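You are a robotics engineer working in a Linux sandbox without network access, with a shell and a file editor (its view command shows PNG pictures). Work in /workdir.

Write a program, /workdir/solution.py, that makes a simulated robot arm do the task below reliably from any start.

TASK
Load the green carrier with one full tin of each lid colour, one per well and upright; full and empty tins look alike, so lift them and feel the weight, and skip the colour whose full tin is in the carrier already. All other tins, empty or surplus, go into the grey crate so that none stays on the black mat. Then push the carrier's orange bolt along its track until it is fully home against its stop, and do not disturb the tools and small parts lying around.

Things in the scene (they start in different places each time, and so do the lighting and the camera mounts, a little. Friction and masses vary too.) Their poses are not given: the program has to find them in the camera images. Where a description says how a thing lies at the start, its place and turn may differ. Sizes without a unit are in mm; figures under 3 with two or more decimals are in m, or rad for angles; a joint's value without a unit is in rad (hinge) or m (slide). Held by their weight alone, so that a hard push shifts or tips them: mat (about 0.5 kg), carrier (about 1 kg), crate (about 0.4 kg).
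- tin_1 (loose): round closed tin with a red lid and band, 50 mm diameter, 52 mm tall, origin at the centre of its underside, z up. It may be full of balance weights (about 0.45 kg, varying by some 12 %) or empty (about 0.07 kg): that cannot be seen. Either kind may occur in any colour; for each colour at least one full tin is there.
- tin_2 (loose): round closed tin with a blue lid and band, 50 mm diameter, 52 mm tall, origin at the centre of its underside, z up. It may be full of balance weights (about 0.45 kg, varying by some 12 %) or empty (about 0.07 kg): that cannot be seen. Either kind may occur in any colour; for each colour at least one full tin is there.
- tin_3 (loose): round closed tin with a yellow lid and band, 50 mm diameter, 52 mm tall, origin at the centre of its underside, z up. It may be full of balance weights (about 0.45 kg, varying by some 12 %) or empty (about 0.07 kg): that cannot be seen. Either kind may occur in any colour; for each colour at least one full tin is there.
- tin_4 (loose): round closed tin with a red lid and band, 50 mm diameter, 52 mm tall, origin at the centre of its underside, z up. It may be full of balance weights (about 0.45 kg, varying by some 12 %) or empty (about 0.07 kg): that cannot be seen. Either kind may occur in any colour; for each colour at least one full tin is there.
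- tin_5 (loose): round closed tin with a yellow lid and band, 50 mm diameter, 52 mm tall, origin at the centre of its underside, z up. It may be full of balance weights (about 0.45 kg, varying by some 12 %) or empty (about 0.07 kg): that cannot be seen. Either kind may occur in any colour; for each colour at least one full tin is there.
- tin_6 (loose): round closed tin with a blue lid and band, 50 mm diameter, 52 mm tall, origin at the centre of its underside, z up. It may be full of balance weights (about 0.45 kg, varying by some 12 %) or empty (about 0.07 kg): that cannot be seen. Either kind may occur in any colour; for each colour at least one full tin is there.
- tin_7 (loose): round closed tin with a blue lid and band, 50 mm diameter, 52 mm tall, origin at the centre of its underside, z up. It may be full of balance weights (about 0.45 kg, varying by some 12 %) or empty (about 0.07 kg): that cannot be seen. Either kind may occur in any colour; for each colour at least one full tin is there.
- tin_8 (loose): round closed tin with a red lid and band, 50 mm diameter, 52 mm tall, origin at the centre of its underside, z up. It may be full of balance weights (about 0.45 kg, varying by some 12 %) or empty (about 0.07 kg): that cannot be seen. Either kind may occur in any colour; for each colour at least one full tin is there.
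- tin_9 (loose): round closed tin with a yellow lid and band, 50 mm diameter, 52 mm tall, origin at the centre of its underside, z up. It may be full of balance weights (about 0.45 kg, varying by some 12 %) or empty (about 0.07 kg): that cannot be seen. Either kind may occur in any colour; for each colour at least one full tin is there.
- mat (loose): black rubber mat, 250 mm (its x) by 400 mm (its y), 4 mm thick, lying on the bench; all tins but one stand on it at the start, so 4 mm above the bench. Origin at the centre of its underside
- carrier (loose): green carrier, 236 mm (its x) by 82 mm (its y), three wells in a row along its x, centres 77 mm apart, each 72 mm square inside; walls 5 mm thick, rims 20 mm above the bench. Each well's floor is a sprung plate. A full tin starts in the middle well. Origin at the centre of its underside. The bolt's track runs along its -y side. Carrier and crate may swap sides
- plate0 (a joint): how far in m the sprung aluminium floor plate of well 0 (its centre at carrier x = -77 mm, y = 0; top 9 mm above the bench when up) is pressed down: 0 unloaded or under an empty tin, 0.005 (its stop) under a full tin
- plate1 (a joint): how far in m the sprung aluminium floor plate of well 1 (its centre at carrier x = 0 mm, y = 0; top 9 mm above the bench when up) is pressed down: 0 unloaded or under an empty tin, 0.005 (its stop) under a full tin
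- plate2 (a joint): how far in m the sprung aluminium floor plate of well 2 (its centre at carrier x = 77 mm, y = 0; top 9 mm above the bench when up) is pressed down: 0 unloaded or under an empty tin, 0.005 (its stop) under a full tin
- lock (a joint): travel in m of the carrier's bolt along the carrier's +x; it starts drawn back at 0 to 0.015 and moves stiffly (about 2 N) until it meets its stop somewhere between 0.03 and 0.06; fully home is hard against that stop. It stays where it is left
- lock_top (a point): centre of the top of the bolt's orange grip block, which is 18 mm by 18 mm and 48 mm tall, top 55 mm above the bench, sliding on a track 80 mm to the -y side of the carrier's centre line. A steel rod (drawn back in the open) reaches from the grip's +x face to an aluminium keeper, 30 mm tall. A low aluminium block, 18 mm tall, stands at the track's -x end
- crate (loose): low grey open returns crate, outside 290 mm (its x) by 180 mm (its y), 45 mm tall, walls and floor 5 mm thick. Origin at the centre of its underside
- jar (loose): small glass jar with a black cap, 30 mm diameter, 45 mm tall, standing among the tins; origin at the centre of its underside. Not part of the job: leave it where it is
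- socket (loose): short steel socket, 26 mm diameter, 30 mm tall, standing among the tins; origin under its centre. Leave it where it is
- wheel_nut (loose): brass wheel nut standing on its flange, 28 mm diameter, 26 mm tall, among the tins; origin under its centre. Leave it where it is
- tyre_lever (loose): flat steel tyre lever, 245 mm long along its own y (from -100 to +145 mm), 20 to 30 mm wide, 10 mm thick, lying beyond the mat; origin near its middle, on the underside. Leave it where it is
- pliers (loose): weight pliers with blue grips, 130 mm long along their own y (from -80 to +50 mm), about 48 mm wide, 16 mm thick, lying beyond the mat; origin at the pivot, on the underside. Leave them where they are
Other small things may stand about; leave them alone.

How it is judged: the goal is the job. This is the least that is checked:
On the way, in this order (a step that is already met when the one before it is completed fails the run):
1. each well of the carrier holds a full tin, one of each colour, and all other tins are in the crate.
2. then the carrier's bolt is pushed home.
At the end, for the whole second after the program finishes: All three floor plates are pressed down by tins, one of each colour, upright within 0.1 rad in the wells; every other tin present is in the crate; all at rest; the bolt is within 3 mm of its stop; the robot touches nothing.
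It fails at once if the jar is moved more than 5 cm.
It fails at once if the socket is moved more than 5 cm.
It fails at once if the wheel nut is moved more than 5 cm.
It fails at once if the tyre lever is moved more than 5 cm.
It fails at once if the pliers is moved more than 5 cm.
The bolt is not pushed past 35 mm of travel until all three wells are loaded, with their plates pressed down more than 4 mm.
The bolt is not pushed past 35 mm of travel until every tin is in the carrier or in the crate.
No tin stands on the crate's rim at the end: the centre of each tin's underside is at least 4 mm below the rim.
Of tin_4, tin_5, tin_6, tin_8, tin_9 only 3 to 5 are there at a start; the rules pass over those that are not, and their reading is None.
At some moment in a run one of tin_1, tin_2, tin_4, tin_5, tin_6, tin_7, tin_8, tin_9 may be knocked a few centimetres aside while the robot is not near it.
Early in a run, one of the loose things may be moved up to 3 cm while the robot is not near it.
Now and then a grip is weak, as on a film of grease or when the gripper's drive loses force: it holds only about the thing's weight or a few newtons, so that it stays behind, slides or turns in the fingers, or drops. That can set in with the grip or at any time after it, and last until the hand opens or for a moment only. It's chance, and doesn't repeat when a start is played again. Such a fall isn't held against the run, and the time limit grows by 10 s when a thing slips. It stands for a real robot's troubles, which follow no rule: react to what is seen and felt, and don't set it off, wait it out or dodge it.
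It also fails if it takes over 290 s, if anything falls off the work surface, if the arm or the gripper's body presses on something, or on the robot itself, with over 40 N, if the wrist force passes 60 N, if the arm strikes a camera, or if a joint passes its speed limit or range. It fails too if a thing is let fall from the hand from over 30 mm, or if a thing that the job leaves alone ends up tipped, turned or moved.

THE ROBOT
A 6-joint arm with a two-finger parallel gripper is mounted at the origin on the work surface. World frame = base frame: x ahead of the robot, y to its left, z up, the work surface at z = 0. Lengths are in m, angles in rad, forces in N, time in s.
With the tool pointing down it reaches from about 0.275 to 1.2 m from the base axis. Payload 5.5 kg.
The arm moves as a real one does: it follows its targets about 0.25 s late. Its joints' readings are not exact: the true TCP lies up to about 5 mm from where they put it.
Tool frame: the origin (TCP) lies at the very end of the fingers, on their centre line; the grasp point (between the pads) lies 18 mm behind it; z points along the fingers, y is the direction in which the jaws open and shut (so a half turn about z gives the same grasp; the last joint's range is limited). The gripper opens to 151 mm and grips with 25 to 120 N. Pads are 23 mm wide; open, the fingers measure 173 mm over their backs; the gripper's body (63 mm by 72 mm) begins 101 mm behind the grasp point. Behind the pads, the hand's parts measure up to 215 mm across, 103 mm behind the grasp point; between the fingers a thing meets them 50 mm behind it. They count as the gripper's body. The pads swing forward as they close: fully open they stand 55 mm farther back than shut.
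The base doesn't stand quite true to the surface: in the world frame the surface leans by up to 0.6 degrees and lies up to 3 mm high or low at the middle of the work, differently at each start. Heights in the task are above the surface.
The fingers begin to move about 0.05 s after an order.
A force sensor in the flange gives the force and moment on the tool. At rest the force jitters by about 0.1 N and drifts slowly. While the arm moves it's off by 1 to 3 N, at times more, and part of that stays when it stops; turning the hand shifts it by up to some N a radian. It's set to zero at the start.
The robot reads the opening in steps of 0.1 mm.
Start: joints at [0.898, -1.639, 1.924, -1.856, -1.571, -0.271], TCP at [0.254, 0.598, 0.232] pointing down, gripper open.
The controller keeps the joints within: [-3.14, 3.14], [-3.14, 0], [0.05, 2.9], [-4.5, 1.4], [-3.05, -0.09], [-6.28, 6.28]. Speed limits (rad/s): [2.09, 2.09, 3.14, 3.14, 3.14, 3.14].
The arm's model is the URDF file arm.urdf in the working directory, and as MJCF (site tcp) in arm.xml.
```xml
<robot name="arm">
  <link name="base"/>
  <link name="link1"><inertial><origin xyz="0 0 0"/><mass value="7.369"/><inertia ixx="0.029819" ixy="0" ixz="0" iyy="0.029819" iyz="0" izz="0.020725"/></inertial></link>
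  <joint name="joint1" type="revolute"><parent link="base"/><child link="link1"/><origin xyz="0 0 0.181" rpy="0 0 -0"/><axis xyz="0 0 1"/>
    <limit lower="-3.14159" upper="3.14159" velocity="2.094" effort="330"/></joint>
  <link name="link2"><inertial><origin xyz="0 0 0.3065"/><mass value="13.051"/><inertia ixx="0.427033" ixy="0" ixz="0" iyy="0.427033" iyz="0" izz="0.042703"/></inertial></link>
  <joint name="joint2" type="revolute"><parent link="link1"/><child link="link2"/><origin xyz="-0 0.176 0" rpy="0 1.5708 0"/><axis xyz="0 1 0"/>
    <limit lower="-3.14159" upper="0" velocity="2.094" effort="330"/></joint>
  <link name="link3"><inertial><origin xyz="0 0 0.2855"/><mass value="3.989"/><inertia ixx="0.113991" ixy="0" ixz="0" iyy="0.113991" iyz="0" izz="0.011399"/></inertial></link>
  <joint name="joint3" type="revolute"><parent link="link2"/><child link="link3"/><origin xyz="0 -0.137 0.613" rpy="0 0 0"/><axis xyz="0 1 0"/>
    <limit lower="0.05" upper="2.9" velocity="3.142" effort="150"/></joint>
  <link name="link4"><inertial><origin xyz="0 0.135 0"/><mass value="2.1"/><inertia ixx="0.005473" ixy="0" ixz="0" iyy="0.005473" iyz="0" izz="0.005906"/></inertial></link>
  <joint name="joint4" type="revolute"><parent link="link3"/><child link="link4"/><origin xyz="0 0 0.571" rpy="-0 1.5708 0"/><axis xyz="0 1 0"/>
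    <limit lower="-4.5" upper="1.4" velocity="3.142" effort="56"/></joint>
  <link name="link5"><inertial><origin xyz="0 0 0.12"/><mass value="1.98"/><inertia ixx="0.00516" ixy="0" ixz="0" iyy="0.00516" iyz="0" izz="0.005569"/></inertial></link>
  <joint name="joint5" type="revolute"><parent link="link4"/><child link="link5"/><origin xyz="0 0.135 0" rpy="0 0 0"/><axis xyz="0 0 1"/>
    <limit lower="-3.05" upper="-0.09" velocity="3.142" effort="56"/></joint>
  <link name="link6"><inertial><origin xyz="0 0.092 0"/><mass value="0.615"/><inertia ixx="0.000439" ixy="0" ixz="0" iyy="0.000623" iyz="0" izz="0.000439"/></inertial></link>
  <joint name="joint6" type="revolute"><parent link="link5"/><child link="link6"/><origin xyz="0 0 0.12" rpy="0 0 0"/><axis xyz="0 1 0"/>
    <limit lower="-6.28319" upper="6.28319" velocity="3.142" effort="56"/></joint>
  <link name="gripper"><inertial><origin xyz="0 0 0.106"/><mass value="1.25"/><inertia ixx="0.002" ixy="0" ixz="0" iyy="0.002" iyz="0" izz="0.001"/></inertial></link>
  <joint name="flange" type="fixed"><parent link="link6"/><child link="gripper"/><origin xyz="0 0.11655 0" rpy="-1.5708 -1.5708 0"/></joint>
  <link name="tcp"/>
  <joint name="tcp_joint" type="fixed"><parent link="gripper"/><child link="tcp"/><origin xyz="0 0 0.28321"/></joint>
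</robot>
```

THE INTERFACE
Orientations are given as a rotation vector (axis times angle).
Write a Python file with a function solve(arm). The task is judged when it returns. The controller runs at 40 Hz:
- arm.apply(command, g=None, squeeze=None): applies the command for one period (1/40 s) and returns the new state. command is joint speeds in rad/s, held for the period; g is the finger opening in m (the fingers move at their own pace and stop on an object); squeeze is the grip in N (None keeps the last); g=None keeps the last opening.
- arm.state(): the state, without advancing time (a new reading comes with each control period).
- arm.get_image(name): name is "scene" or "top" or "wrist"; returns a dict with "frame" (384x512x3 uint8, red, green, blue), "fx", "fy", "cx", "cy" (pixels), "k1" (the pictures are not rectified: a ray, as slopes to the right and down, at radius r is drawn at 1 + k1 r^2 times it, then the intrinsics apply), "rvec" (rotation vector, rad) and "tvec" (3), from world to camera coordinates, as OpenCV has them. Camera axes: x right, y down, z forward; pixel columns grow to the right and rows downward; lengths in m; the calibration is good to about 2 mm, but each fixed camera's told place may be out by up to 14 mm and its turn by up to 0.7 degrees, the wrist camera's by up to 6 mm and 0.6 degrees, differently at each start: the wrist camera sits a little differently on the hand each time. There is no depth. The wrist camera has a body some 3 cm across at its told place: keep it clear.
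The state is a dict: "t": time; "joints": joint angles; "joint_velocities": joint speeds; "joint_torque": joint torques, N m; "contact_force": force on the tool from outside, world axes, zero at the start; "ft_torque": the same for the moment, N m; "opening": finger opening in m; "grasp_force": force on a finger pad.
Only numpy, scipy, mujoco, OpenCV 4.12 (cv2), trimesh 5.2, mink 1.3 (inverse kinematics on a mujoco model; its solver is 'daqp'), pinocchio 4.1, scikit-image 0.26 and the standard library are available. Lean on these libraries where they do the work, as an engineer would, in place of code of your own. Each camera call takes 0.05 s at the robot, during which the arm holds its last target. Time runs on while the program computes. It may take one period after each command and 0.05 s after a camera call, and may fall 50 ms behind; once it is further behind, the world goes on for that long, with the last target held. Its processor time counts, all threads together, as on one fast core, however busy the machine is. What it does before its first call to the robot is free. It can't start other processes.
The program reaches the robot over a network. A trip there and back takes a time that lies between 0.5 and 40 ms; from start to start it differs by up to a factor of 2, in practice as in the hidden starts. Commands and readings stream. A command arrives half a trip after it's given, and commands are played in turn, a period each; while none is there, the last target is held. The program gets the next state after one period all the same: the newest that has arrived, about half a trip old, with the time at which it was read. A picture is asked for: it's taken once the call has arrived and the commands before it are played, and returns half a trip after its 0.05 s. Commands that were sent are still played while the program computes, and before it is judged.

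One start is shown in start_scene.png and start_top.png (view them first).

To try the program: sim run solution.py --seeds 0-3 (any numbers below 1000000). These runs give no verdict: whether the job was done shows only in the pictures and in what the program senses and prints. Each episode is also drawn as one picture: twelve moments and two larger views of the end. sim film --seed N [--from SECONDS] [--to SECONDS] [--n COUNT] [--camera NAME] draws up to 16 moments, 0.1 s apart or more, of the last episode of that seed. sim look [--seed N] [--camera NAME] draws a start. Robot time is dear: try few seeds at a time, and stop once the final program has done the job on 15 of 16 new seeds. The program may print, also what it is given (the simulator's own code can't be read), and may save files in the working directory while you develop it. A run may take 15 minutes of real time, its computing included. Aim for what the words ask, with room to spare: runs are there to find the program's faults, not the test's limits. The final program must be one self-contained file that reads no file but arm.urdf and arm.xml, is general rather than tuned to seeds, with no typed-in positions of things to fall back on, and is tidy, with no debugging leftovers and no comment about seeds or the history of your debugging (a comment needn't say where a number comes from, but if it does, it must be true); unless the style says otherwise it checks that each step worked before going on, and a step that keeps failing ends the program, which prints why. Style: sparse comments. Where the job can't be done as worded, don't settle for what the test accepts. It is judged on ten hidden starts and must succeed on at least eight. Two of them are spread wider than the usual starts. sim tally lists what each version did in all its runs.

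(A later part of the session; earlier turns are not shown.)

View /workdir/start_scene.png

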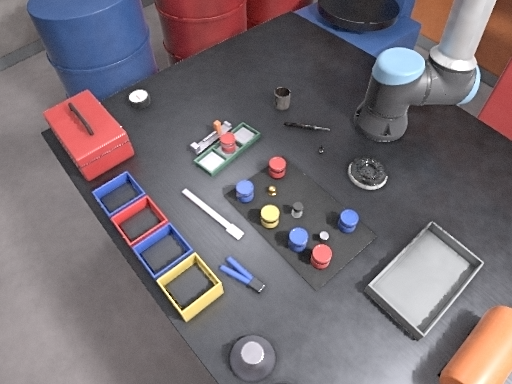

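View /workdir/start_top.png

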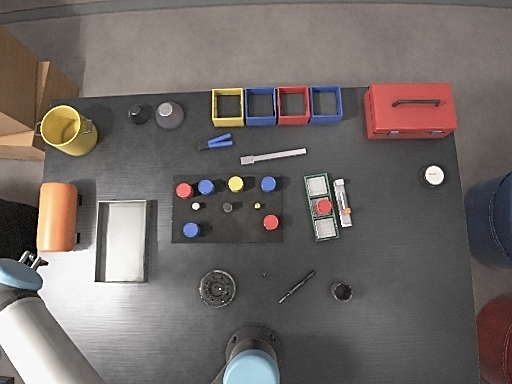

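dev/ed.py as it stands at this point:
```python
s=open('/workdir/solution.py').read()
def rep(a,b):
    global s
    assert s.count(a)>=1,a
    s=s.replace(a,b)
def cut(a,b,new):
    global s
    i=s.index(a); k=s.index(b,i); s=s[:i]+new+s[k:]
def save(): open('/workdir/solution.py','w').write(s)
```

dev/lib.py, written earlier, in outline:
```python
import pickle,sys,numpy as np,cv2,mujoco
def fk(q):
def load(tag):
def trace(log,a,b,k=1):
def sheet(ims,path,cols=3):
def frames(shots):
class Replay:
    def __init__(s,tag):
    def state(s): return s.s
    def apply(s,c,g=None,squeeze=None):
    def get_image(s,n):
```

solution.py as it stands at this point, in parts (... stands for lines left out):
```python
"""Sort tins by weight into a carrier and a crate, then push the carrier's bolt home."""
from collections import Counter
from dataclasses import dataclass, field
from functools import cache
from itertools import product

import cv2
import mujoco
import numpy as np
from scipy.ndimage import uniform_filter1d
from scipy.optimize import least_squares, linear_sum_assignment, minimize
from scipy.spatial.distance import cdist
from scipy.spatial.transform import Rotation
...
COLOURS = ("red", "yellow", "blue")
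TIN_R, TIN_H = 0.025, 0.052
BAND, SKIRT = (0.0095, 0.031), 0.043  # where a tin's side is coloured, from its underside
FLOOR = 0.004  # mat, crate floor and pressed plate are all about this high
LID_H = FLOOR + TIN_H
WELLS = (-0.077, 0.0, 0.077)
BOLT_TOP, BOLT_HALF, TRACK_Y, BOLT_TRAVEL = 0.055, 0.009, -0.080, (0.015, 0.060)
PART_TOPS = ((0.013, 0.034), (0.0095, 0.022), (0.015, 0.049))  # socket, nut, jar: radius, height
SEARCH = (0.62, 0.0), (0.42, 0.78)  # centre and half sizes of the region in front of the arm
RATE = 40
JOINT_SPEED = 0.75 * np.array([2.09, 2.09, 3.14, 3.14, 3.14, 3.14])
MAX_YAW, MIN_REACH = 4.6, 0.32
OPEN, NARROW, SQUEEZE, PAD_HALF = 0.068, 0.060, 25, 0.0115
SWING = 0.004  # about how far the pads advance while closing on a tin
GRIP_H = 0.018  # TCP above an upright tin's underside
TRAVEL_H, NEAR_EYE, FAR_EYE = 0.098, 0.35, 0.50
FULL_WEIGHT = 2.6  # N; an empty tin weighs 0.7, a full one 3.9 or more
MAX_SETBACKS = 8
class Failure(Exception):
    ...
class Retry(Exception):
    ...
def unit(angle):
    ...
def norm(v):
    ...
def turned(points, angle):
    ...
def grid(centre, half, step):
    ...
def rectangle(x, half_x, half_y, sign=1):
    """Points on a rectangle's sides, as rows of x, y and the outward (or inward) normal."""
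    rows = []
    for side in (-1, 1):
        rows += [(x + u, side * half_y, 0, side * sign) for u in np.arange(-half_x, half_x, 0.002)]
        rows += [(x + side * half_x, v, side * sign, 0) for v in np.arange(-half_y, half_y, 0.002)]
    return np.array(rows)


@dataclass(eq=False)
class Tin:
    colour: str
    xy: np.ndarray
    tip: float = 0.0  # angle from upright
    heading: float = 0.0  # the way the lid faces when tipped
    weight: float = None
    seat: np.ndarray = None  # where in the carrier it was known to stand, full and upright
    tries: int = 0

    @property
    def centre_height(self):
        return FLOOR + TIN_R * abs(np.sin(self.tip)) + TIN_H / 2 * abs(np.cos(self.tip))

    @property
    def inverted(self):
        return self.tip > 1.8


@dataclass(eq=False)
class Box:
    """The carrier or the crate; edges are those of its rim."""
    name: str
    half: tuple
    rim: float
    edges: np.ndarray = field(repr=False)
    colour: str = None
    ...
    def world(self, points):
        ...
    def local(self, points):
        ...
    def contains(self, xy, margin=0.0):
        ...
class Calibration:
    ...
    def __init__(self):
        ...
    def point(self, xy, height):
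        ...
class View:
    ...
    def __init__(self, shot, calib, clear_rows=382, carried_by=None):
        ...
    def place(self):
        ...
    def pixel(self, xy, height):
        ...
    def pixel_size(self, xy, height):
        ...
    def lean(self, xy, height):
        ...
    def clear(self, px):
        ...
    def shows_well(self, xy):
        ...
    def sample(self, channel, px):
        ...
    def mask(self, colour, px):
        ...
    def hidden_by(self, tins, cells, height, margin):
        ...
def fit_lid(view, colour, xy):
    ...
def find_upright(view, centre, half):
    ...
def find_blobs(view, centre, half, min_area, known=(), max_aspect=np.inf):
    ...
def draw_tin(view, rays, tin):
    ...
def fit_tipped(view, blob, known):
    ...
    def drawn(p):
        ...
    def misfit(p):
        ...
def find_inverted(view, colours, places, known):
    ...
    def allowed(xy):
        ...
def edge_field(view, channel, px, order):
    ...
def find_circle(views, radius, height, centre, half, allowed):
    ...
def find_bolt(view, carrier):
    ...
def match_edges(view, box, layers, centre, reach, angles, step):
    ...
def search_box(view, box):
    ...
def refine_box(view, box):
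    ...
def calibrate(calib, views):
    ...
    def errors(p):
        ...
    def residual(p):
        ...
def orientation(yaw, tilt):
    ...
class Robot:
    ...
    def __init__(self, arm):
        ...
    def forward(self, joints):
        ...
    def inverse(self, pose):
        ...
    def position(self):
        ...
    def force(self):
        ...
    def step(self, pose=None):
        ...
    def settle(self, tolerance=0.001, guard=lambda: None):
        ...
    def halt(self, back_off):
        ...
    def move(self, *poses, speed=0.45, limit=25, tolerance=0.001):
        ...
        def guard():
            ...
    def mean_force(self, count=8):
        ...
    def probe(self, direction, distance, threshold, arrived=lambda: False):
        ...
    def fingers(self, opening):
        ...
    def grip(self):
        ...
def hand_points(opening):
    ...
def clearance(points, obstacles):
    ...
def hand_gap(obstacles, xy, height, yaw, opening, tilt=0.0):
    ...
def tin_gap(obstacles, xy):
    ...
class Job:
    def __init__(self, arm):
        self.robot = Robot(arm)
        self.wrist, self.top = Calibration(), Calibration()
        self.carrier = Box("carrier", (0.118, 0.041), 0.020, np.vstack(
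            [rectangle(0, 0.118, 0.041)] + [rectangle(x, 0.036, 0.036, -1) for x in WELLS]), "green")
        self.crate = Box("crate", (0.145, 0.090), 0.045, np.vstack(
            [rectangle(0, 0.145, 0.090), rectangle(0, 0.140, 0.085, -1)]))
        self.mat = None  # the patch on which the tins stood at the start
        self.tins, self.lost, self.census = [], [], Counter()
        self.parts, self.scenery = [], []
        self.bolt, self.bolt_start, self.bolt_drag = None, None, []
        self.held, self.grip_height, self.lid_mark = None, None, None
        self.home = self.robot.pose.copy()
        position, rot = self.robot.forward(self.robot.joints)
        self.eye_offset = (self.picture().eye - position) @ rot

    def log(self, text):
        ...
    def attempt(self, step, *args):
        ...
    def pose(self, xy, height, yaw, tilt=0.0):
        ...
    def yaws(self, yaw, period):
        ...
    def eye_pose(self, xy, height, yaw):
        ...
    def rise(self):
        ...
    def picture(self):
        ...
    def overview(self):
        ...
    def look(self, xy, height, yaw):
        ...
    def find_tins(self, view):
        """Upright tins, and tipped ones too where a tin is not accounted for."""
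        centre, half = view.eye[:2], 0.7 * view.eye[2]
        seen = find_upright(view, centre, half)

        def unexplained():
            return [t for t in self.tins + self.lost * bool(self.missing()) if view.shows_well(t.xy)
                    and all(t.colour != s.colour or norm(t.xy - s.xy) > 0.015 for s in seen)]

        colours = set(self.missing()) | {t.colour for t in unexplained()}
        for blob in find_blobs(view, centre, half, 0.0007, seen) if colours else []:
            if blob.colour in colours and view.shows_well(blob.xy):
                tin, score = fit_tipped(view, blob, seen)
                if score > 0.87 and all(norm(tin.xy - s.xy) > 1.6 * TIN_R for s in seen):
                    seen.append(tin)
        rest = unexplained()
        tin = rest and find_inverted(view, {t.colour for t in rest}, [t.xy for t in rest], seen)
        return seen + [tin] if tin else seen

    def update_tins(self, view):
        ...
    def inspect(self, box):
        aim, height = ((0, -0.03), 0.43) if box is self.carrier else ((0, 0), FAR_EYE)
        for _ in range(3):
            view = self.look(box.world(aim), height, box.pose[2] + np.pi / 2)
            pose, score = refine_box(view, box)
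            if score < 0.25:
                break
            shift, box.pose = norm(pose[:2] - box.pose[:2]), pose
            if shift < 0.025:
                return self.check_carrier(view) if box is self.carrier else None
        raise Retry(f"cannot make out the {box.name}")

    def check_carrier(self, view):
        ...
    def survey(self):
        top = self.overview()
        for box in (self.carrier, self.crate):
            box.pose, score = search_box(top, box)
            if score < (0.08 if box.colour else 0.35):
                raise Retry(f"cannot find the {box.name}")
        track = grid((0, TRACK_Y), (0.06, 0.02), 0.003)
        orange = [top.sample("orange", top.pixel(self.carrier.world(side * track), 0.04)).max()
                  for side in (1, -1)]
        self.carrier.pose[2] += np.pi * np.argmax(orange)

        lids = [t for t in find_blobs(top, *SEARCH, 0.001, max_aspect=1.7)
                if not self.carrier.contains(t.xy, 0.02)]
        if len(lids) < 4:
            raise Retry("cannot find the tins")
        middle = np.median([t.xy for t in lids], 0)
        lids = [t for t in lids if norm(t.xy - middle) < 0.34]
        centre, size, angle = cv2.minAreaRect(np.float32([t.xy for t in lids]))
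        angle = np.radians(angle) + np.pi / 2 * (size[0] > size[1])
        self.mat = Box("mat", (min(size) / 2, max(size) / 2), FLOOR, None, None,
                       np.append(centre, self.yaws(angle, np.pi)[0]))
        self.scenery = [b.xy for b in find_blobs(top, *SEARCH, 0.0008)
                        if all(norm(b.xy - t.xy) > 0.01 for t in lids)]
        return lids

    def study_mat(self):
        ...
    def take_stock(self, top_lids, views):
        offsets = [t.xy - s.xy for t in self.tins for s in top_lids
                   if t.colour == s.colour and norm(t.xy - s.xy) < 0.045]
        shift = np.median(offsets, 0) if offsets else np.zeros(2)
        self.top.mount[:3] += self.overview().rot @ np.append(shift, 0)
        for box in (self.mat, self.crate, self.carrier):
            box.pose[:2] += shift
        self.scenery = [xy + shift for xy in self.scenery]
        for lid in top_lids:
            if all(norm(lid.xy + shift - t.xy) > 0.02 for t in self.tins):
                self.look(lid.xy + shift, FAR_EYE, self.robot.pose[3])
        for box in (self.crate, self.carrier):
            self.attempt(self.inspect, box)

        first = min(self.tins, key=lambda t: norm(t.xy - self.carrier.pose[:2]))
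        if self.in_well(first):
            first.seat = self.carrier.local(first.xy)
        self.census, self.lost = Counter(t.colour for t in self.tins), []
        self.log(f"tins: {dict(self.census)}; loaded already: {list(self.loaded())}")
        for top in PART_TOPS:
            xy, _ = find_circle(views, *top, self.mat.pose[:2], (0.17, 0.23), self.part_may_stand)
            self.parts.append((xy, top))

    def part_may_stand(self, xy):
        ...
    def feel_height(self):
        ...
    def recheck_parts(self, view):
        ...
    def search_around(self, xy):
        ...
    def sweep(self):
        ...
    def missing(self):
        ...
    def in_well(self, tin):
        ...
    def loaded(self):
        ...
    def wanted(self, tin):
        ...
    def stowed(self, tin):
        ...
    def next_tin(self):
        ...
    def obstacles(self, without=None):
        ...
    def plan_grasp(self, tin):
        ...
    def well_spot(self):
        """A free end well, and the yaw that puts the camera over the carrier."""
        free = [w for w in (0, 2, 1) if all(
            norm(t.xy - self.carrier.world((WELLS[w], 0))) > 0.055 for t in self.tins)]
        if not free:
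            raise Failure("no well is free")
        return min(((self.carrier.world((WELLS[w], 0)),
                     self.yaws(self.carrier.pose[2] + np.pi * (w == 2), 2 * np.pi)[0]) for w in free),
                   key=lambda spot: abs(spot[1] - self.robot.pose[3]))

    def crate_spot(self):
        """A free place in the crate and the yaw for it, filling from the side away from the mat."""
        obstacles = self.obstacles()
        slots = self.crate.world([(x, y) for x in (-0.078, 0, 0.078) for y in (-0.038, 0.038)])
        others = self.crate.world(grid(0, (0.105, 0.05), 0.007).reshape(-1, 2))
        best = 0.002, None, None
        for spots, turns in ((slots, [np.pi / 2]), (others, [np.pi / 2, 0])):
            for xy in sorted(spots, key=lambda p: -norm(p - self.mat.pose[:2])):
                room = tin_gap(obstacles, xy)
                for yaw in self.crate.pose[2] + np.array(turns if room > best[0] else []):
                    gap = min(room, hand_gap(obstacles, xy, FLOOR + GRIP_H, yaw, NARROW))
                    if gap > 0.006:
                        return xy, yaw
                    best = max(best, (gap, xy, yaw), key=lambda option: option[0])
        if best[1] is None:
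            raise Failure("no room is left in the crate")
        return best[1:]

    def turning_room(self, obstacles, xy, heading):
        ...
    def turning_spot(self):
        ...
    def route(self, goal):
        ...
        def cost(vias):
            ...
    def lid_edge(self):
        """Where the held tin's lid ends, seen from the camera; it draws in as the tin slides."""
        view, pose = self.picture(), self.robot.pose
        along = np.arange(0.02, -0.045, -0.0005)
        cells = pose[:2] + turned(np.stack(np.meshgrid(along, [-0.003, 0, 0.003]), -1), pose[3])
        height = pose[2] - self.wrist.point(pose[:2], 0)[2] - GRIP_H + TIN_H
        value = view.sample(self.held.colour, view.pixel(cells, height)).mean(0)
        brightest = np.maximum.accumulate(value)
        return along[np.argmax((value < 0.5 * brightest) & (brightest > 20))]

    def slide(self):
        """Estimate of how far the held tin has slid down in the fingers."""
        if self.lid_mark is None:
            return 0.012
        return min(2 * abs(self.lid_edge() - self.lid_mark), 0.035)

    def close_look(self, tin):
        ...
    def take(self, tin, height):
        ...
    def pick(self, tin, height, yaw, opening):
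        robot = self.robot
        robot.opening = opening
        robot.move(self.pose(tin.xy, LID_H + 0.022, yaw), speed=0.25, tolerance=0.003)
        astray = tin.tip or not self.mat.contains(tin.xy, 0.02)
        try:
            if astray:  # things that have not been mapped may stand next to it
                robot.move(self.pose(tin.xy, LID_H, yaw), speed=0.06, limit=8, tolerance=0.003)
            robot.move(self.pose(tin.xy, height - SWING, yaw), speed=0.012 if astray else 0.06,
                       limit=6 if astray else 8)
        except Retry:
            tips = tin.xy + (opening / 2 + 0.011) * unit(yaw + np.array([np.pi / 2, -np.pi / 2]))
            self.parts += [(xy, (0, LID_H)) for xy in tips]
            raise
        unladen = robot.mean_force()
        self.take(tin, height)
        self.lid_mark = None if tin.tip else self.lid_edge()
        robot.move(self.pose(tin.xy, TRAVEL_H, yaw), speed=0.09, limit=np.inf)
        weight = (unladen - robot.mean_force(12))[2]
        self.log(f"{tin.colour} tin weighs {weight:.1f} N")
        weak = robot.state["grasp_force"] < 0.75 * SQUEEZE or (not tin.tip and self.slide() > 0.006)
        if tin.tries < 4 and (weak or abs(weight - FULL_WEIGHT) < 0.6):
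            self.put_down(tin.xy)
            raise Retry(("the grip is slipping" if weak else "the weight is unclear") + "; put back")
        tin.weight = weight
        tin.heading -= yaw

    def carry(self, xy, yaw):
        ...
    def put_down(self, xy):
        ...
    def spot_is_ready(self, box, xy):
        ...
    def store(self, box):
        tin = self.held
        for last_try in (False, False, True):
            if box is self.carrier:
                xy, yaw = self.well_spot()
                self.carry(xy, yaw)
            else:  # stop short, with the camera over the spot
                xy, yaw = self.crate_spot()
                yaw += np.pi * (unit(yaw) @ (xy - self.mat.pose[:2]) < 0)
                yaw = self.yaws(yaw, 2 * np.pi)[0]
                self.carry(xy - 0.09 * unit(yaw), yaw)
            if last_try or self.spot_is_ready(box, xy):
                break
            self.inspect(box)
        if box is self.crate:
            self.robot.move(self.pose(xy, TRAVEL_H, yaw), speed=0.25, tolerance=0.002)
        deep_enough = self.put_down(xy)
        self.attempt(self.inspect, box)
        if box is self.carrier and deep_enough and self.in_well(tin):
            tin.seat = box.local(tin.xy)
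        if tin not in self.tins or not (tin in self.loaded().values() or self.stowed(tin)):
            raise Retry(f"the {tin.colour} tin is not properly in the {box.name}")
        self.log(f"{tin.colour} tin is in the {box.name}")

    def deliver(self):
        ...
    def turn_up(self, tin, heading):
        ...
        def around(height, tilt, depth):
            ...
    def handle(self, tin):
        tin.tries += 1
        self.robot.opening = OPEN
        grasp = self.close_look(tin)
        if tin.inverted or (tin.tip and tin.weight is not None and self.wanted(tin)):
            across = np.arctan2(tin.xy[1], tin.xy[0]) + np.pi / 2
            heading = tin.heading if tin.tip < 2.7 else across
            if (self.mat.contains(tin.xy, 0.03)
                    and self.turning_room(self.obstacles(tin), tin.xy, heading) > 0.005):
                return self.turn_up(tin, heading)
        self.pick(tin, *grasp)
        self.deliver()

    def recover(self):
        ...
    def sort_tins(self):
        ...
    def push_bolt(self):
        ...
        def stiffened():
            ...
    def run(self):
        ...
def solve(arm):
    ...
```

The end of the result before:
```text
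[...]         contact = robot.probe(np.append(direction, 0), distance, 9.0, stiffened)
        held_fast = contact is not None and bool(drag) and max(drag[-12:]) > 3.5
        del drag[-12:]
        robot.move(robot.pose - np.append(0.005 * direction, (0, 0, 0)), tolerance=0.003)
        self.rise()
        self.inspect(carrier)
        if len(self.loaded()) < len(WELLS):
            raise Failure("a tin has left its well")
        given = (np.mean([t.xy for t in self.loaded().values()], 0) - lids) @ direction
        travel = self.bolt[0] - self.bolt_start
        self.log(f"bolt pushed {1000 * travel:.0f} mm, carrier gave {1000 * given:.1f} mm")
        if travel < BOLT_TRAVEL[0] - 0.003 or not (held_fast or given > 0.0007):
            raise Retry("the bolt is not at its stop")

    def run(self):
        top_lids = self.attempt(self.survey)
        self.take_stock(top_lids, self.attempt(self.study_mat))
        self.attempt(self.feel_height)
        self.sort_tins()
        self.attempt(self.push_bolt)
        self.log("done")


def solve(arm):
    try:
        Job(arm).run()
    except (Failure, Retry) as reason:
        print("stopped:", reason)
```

```bash
cd /workdir; python - <<'E'
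import sys,re;sys.path.insert(0,'dev')
from ed import *
rep('''        self.census, self.lost = Counter(t.colour for t in self.tins), []
''','''        self.census = (Counter(t.colour for t in self.tins)
                       & Counter(t.colour for t in top_lids + [first]))
        self.lost = []
''')
rep("self.tins + self.lost * bool(self.missing()) if","self.tins + self.lost if")
rep("colours = set(self.missing()) | {t.colour for t in unexplained()}","colours = set(self.missing()) | {t.colour for t in unexplained() + self.lost}")
rep('''                return self.check_carrier(view) if box is self.carrier else None
''','''                if box is self.carrier:
                    self.check_carrier(view)
                return
''')
rep('''        self.carrier = Box("carrier", (0.118, 0.041), 0.020, np.vstack(
            [rectangle(0, 0.118, 0.041)] + [rectangle(x, 0.036, 0.036, -1) for x in WELLS]), "green")
''','''        wells = [rectangle(x, 0.036, 0.036, -1) for x in WELLS]
        self.carrier = Box("carrier", (0.118, 0.041), 0.020,
                           np.vstack([rectangle(0, 0.118, 0.041), *wells]), "green")
''')
rep("edges: np.ndarray = field(repr=False)","edges: np.ndarray = None")
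rep("import dataclass, field","import dataclass")
rep('''FLOOR, None, None,
                       np.append(centre''','''FLOOR,
                       pose=np.append(centre''')
rep('''"""The carrier or the crate; edges are those of its rim."""''','''"""A rectangular thing on the bench; edges are those of its rim."""''')
cut('        return min(((self.carrier.world((WELLS[w], 0)),','    def crate_spot','''        spots = [(self.carrier.world((WELLS[w], 0)),
                  self.yaws(self.carrier.pose[2] + np.pi * (w == 2), 2 * np.pi)[0]) for w in free]
        return min(spots, key=lambda spot: abs(spot[1] - self.robot.pose[3]))

''')
rep('"""A free end well, and','"""A free well, and')
rep("free = [w for w in (0, 2, 1) if all(","free = [w for w in range(len(WELLS)) if all(")
rep('''raise Retry(("the grip is slipping" if weak else "the weight is unclear") + "; put back")''','''raise Retry("put back: " + ("the grip is slipping" if weak else "unclear weight"))''')
save()
E
grep -n "^def \|^class " solution.py | awk -F'[ (:]' '{printf "%s:%s ",$1,$3}'; echo; awk 'length>100{print FNR": "length}' solution.py; sim run solution.py --seeds 100-103
```

```text
38:Failure 42:Retry 46:unit 50:norm 54:turned 59:grid 65:rectangle 75:Tin 94:Box 115:Calibration 127:View 195:fit_lid 218:find_upright 237:find_blobs 257:draw_tin 273:fit_tipped 307:find_inverted 321:edge_field 329:find_circle 348:find_bolt 361:match_edges 385:search_box 391:refine_box 402:calibrate 436:orientation 441:Robot 565:hand_points 574:clearance 584:hand_gap 588:tin_gap 594:Job 1212:solve 
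seed 100: ran (180.2 s, 3.0 s of it while the program computed)
  peaks (forces smoothed over 0.04 s; joint_speed as a share of its limit): {'wrist_N': 19.15, 'joint_speed': 0.74}
  printed:
      17.9 s  tins: {'red': 3, 'yellow': 2, 'blue': 2}; loaded already: ['blue']
      32.9 s  yellow tin weighs 4.9 N
      44.9 s  yellow tin is in the carrier
      53.2 s  red tin weighs 1.2 N
      59.5 s  put back: the grip is slipping
      69.5 s  red tin weighs 5.0 N
      79.9 s  red tin is in the carrier
      87.9 s  red tin weighs 4.4 N
      98.3 s  red tin is in the crate
     106.8 s  blue tin weighs 0.9 N
     118.8 s  blue tin is in the crate
     130.2 s  yellow tin weighs 5.1 N
     141.6 s  yellow tin is in the crate
     149.5 s  red tin weighs 1.3 N
     159.3 s  red tin is in the crate
     178.8 s  bolt pushed 42 mm, carrier gave 1.5 mm
     178.8 s  done
seed 101: ran (192.87 s, 3.13 s of it while the program computed)
  peaks (forces smoothed over 0.04 s; joint_speed as a share of its limit): {'wrist_N': 13.3, 'joint_speed': 0.71}
  printed:
      16.7 s  tins: {'red': 3, 'yellow': 2, 'blue': 3}; loaded already: ['yellow']
      32.3 s  red tin weighs 5.1 N
      43.0 s  red tin is in the carrier
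      51.5 s  red tin weighs 1.1 N
      63.3 s  red tin is in the crate
      71.8 s  blue tin weighs 5.3 N
      82.2 s  blue tin is in the carrier
      90.6 s  blue tin weighs 4.8 N
     102.4 s  blue tin is in the crate
     111.1 s  yellow tin weighs 0.9 N
     123.2 s  yellow tin is in the crate
     132.1 s  red tin weighs 5.0 N
     144.2 s  red tin is in the crate
     146.7 s  the blue tin is not where it was
     160.1 s  blue tin weighs 0.9 N
     172.6 s  blue tin is in the crate
     191.4 s  bolt pushed 33 mm, carrier gave 1.6 mm
     191.4 s  done
seed 102: ran (237.03 s, 3.06 s of it while the program computed)
  peaks (forces smoothed over 0.04 s; joint_speed as a share of its limit): {'wrist_N': 17.85, 'joint_speed': 0.74}
  printed:
      15.9 s  tins: {'red': 3, 'yellow': 3, 'blue': 3}; loaded already: ['blue']
      30.8 s  red tin weighs 5.2 N
      41.9 s  red tin is in the carrier
      50.4 s  red tin weighs 1.5 N
      56.8 s  put back: the grip is slipping
      68.4 s  blue tin weighs 1.1 N
      74.8 s  put back: the grip is slipping
      87.7 s  blue tin weighs 4.4 N
      98.9 s  blue tin is in the crate
     107.3 s  yellow tin weighs 5.4 N
     117.3 s  yellow tin is in the carrier
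     127.2 s  yellow tin weighs 4.3 N
     138.3 s  yellow tin is in the crate
     146.8 s  red tin weighs 5.0 N
     158.5 s  red tin is in the crate
     167.0 s  yellow tin weighs 1.3 N
     178.7 s  yellow tin is in the crate
     188.2 s  red tin weighs 0.9 N
     198.0 s  red tin is in the crate
     206.2 s  blue tin weighs 1.3 N
     216.5 s  blue tin is in the crate
     235.6 s  bolt pushed 41 mm, carrier gave 1.5 mm
     235.6 s  done
seed 103: ran (198.67 s, 3.02 s of it while the program computed)
  peaks (forces smoothed over 0.04 s; joint_speed as a share of its limit): {'wrist_N': 18.31, 'joint_speed': 0.66}
  printed:
      16.7 s  tins: {'red': 2, 'yellow': 3, 'blue': 3}; loaded already: ['red']
      32.0 s  yellow tin weighs 5.2 N
      42.9 s  yellow tin is in the carrier
      51.4 s  yellow tin weighs 0.8 N
      59.4 s  put back: the grip is slipping
      69.2 s  yellow tin weighs 4.5 N
      80.4 s  yellow tin is in the crate
      89.0 s  red tin weighs 1.3 N
     100.3 s  red tin is in the crate
     109.0 s  blue tin weighs 1.0 N
     121.0 s  blue tin is in the crate
     129.9 s  blue tin weighs 5.2 N
     139.2 s  blue tin is in the carrier
     147.4 s  blue tin weighs 4.5 N
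     159.1 s  blue tin is in the crate
     167.4 s  yellow tin weighs 1.2 N
     177.6 s  yellow tin is in the crate
     197.2 s  bolt pushed 38 mm, carrier gave 1.6 mm
     197.2 s  done
seed 100 drawn, picture: /workdir/pics/film_19_100.png
seed 101 drawn, picture: /workdir/pics/film_19_101.png
seed 102 drawn, picture: /workdir/pics/film_19_102.png
seed 103 drawn, picture: /workdir/pics/film_19_103.png
4 run
```

```bash
cd /workdir; python - <<'E'
import sys,glob;sys.path.insert(0,'dev')
from lib import *
for f in sorted(glob.glob('data/run_*')):
    log,_=load(f[9:13]); seg=[];out=[]
    for l in log+[dict(g=1,opening=0)]:
        if l['g']==0 and .045<l['opening']<.053: seg.append(l)
        else:
            if len(seg)>40:
                g=np.array([x['grasp_force'] for x in seg]); lo=np.where(g<21)[0]
                out.append('%.0f'%np.median(g) if len(lo)<3 else '[t%.0f low %.1f from %.1fs for %.1fs]'%(seg[0]['t'],np.median(g[lo]),lo[0]/40,len(lo)/40))
            seg=[]
    print(f[9:13],*out)
ims=[cv2.imread(f'pics/film_19_{s}.png')[675:] for s in range(100,104)]
cv2.imwrite('pics/m.png',np.vstack(ims))
E
```

View /workdir/pics/m.png

```text
1e2a 27
2ef7 27 27 26 27 27 26 27 26 27 27 27 27
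37b5 26 26 26 27 27 27 26 27 26 26
6927 27 26 26 27 27 27
7deb 27 27 [t60 low 14.7 from 0.2s for 10.4s] 26 26 27 27 26
9f64 27 27 27 27 26 27 26
a699 31 26 26 26 27 26 26 27
bf0b 26 27 26 26 26 26 27
cab7 26 26 27 27 27 26 27
d918 27 27 26 26 27
f60d 27 26 26 26 26 27 27
```

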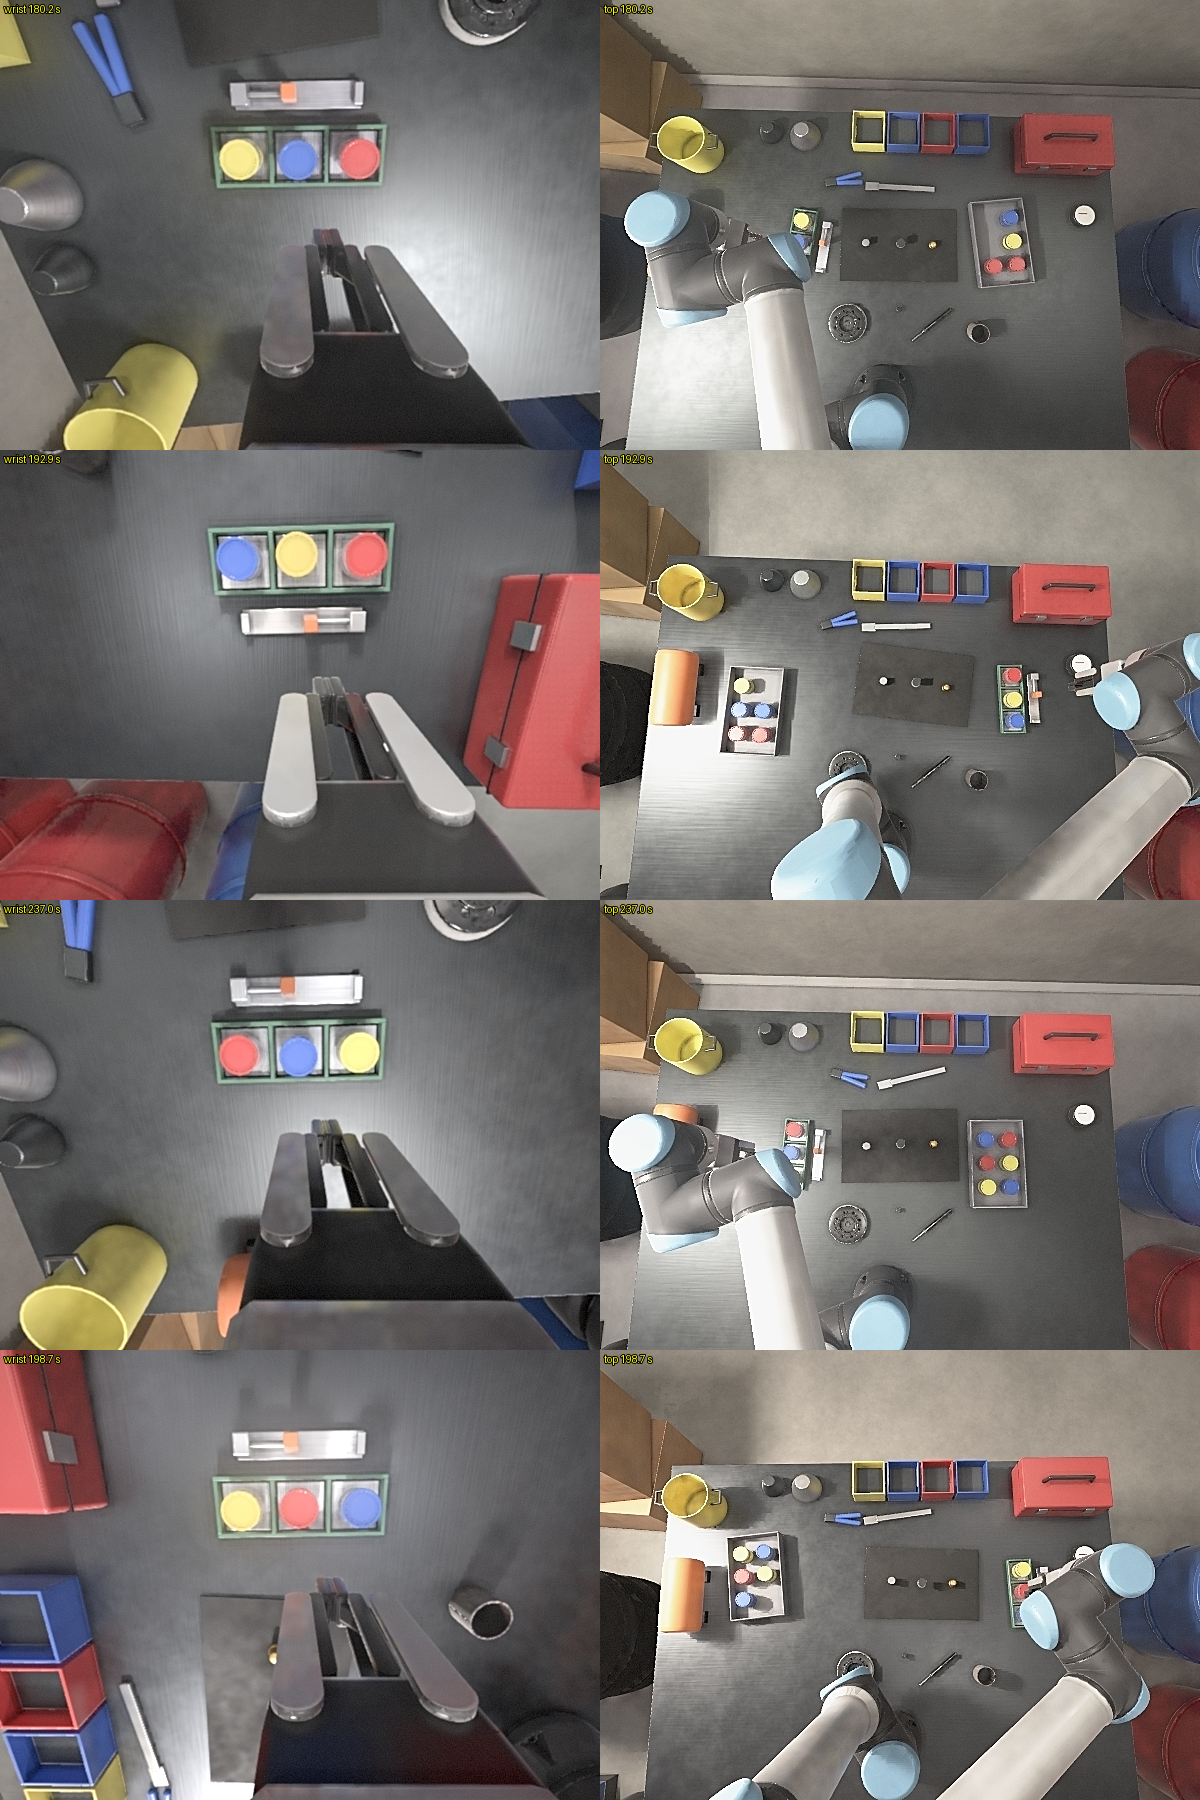

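```bash
cd /workdir; for a in "100 50.9 53.3" "102 48.1 50.5" "102 66.1 68.5" "103 49.1 51.5"; do set -- $a; sim film --seed $1 --from $2 --to $3 --n 3 --camera wrist; done | awk '{print $2}' > /tmp/l; python -c "
import cv2,numpy as np
cv2.imwrite('pics/m.png',np.vstack([cv2.imread(f.strip()) for f in open('/tmp/l')]))"
```

View /workdir/pics/m.png

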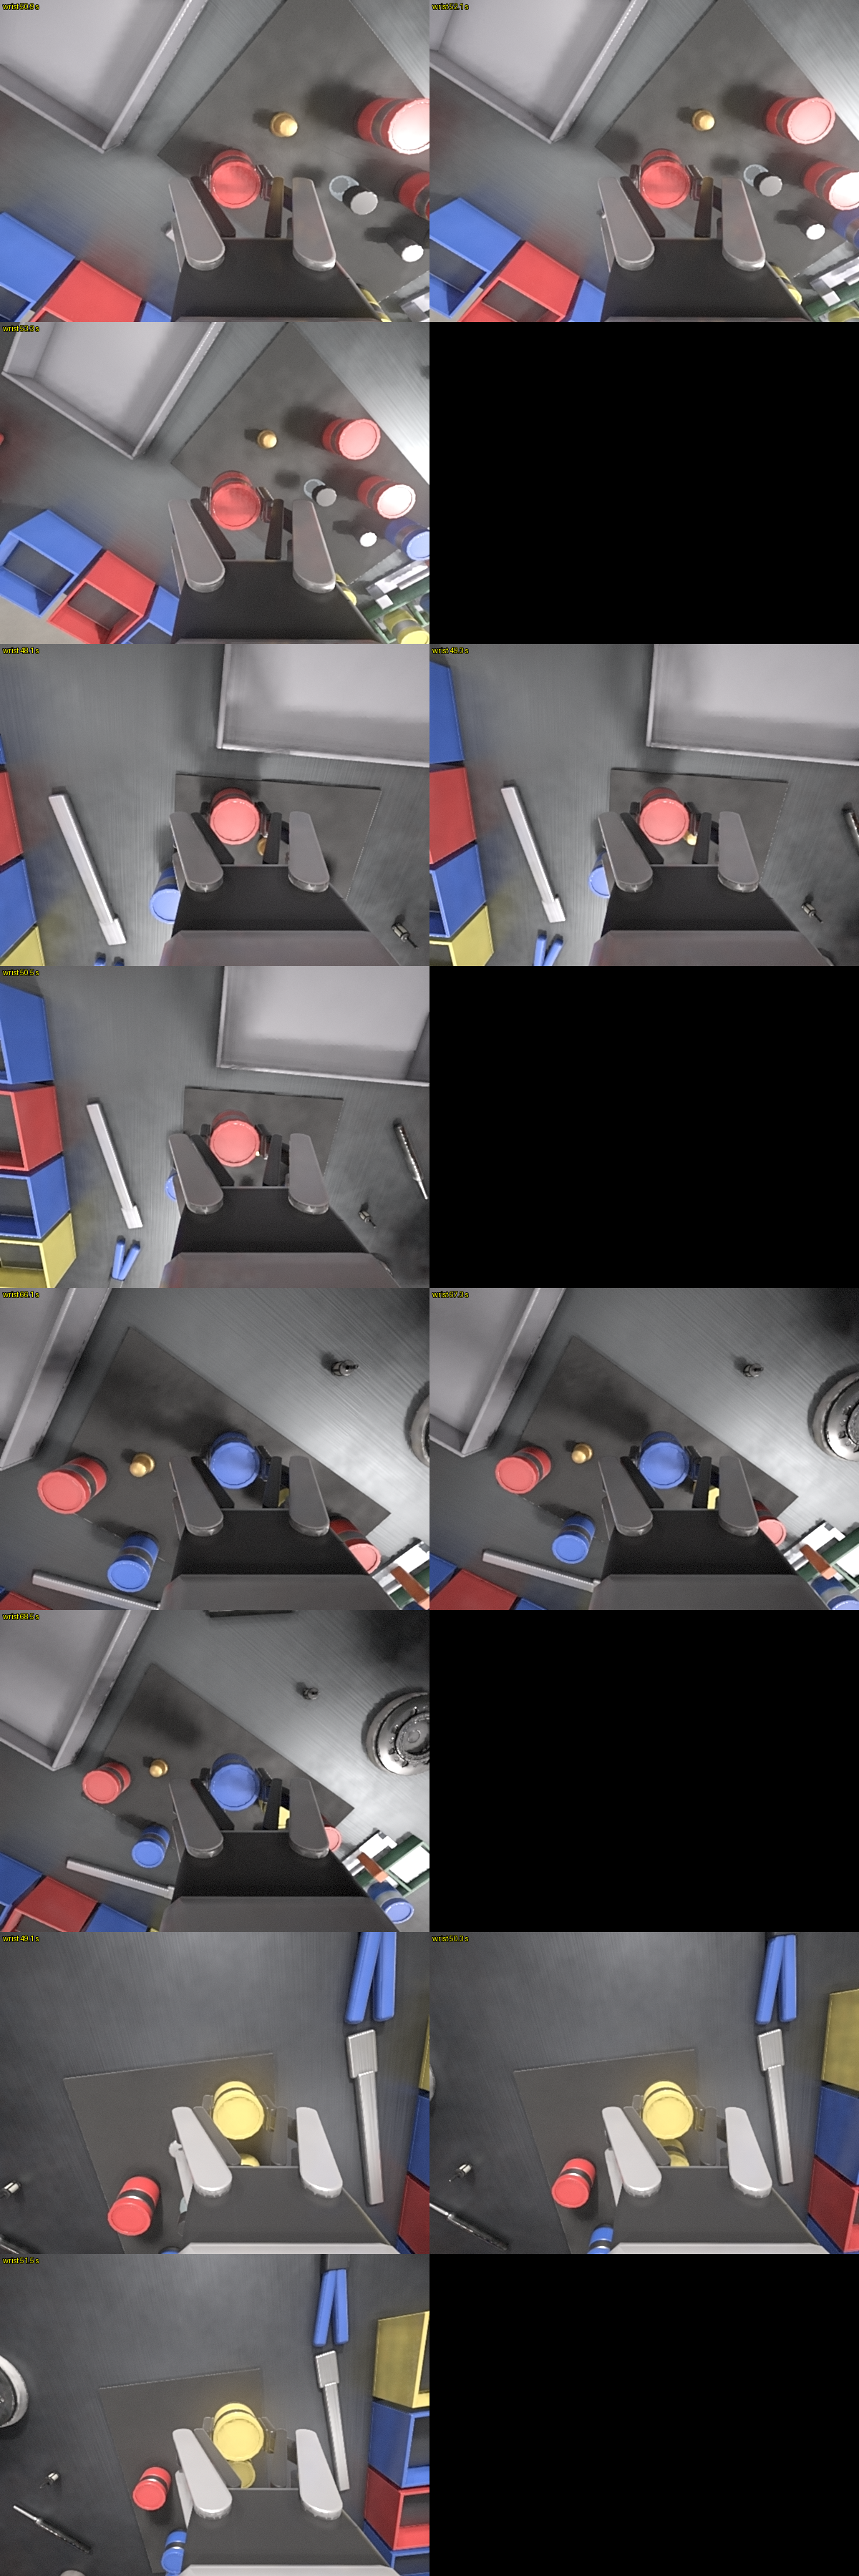

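```bash
cd /workdir; python - <<'E'
import sys,re;sys.path.insert(0,'dev')
from ed import *
rep('''        return along[np.argmax((value < 0.5 * brightest) & (brightest > 20))]
''','''        ended = (value < 0.5 * brightest) & (brightest > 20)
        return along[ended.argmax()] if ended.any() else along[-1]
''')
rep('''along = np.arange(0.02, -0.045, -0.0005)''','''along = np.arange(0.02, -TIN_R - 0.002, -0.0005)''')
rep("return min(2 * abs(self.lid_edge() - self.lid_mark), 0.035)","return np.clip(2 * (self.lid_edge() - self.lid_mark), 0, 0.035)")
rep('''        grasp = self.close_look(tin)
''','''        grasp = self.close_look(tin)
        if self.stowed(tin) and tin.colour in self.loaded():
            return
''')
rep('''                return self.turn_up(tin, heading)
''','''                self.turn_up(tin, heading)
                return
''')
save()
E
python - <<'E'
import sys;sys.path.insert(0,'dev')
from lib import *
import solution as S,io,contextlib,types
for tag in ('9f64','f60d','6927','37b5','7deb'):
    log,shots=load(tag); r=Replay(tag)
    S.Job.picture=lambda self:(lambda sh:S.View(sh,self.wrist,183,lambda c:self.robot.forward(sh['state']['joints']+c)))(self.robot.arm.get_image('wrist'))
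    j=S.Job(r); j.survey(); j.study_mat(); out=[]
    for i,s in enumerate(shots):
        if s['name']=='wrist' and .047<s['state']['opening']<.051:
            p,R=j.robot.forward(s['state']['joints']+j.wrist.joints); j.robot.pose=np.r_[p,np.arctan2(R[1,0],R[0,0]),0]
            v=S.View(s,j.wrist); c=max(S.COLOURS,key=lambda c:v.channel[c][205:220,280:295].mean())
            j.held=S.Tin(c,p[:2]); r.i=i; out.append(round(j.lid_edge()*1000))
    print(tag,out)
E
sim run solution.py --seeds 200-203
```

```text
9f64 [-23, -23, -22, -22, -24, -23, -23, -23, -21, -21, -21, -21, -23, -17, -16, -16, -23, -23, -22, -22, -24, -24, -21, -21, -23, -23, -20, -20]
f60d [-27, -27, -27, -27, -27, -27, -27, -27, -27, -27, -26, -26, -27, -27, -27, -27, -27, -25, -26, -27, -27, -27, -27, -27, -27]
6927 [-24, -24, -24, -23, -24, -24, -24, -24, -24, -24, -23, -24, -25, -25, -24, -24, -24, -24, -24, -23, -24, -24, -22, -22]
37b5 [-27, -27, -27, -27, -27, -27, -27, -27, -27, -27, -27, -27, -27, -27, -27, -27, -27, -27, -27, -27, -27, -27, -27, -27, -27, -27]
7deb [-27, -27, -27, -25, -27, -27, -27, -27, -27, -26, -25, -25, -27, -27, -25, -25, -27, -27, -26, -26, 15]
seed 200: ran (175.92 s, 3.0 s of it while the program computed)
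  peaks (forces smoothed over 0.04 s; joint_speed as a share of its limit): {'wrist_N': 18.65, 'joint_speed': 0.74}
  printed:
      17.0 s  tins: {'red': 2, 'yellow': 3, 'blue': 3}; loaded already: ['yellow']
      32.3 s  blue tin weighs 4.7 N
      43.5 s  blue tin is in the carrier
      51.8 s  blue tin weighs 1.2 N
      61.9 s  blue tin is in the crate
      70.0 s  red tin weighs 5.5 N
      81.1 s  red tin is in the carrier
      89.2 s  red tin weighs 5.6 N
      99.7 s  red tin is in the crate
     107.9 s  blue tin weighs 4.8 N
     117.8 s  blue tin is in the crate
     126.2 s  yellow tin weighs 4.8 N
     136.0 s  yellow tin is in the crate
     144.6 s  yellow tin weighs 1.1 N
     155.3 s  yellow tin is in the crate
     174.5 s  bolt pushed 40 mm, carrier gave 1.5 mm
     174.5 s  done
seed 201: ran (175.77 s, 3.48 s of it while the program computed)
  peaks (forces smoothed over 0.04 s; joint_speed as a share of its limit): {'wrist_N': 12.63, 'joint_speed': 0.66}
  printed:
      16.1 s  tins: {'red': 3, 'yellow': 2, 'blue': 3}; loaded already: ['yellow']
      30.7 s  yellow tin weighs 5.0 N
      41.1 s  yellow tin is in the crate
      49.1 s  red tin weighs 5.4 N
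      60.4 s  red tin is in the carrier
      68.7 s  blue tin weighs 4.8 N
      79.5 s  blue tin is in the carrier
      87.8 s  blue tin weighs 4.6 N
      97.9 s  blue tin is in the crate
     106.6 s  red tin weighs 1.3 N
     117.3 s  red tin is in the crate
     126.1 s  blue tin weighs 1.6 N
     136.4 s  blue tin is in the crate
     145.1 s  red tin weighs 5.0 N
     155.8 s  red tin is in the crate
     174.3 s  bolt pushed 38 mm, carrier gave 1.3 mm
     174.3 s  done
seed 202: ran (175.37 s, 2.98 s of it while the program computed)
  peaks (forces smoothed over 0.04 s; joint_speed as a share of its limit): {'wrist_N': 14.18, 'joint_speed': 0.69}
  printed:
      16.0 s  tins: {'red': 2, 'yellow': 3, 'blue': 3}; loaded already: ['blue']
      30.7 s  red tin weighs 5.1 N
      41.4 s  red tin is in the carrier
      49.8 s  red tin weighs 5.1 N
      60.4 s  red tin is in the crate
      68.5 s  yellow tin weighs 4.6 N
      79.2 s  yellow tin is in the carrier
      87.5 s  blue tin weighs 5.6 N
      97.6 s  blue tin is in the crate
     105.9 s  yellow tin weighs 4.9 N
     116.5 s  yellow tin is in the crate
     125.0 s  yellow tin weighs 1.3 N
     135.3 s  yellow tin is in the crate
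     143.9 s  blue tin weighs 1.4 N
     154.8 s  blue tin is in the crate
     173.9 s  bolt pushed 39 mm, carrier gave 1.6 mm
     173.9 s  done
seed 203: ran (172.1 s, 2.68 s of it while the program computed)
  peaks (forces smoothed over 0.04 s; joint_speed as a share of its limit): {'wrist_N': 16.25, 'joint_speed': 0.68}
  printed:
      16.0 s  tins: {'red': 2, 'yellow': 2, 'blue': 3}; loaded already: ['yellow']
      29.4 s  the tin slipped out of the fingers
      38.7 s  the tin slipped out of the fingers
      49.1 s  yellow tin weighs 1.5 N
      60.0 s  yellow tin is in the crate
      68.5 s  red tin weighs 4.5 N
      78.7 s  red tin is in the carrier
      86.8 s  blue tin weighs 0.9 N
      97.6 s  blue tin is in the crate
     106.3 s  blue tin weighs 4.7 N
     115.8 s  blue tin is in the carrier
     124.5 s  blue tin weighs 5.1 N
     133.8 s  blue tin is in the crate
     141.9 s  red tin weighs 4.8 N
     151.7 s  red tin is in the crate
     170.6 s  bolt pushed 43 mm, carrier gave 1.5 mm
     170.6 s  done
seed 200 drawn, picture: /workdir/pics/film_23_200.png
seed 201 drawn, picture: /workdir/pics/film_23_201.png
seed 202 drawn, picture: /workdir/pics/film_23_202.png
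seed 203 drawn, picture: /workdir/pics/film_23_203.png
4 run
```

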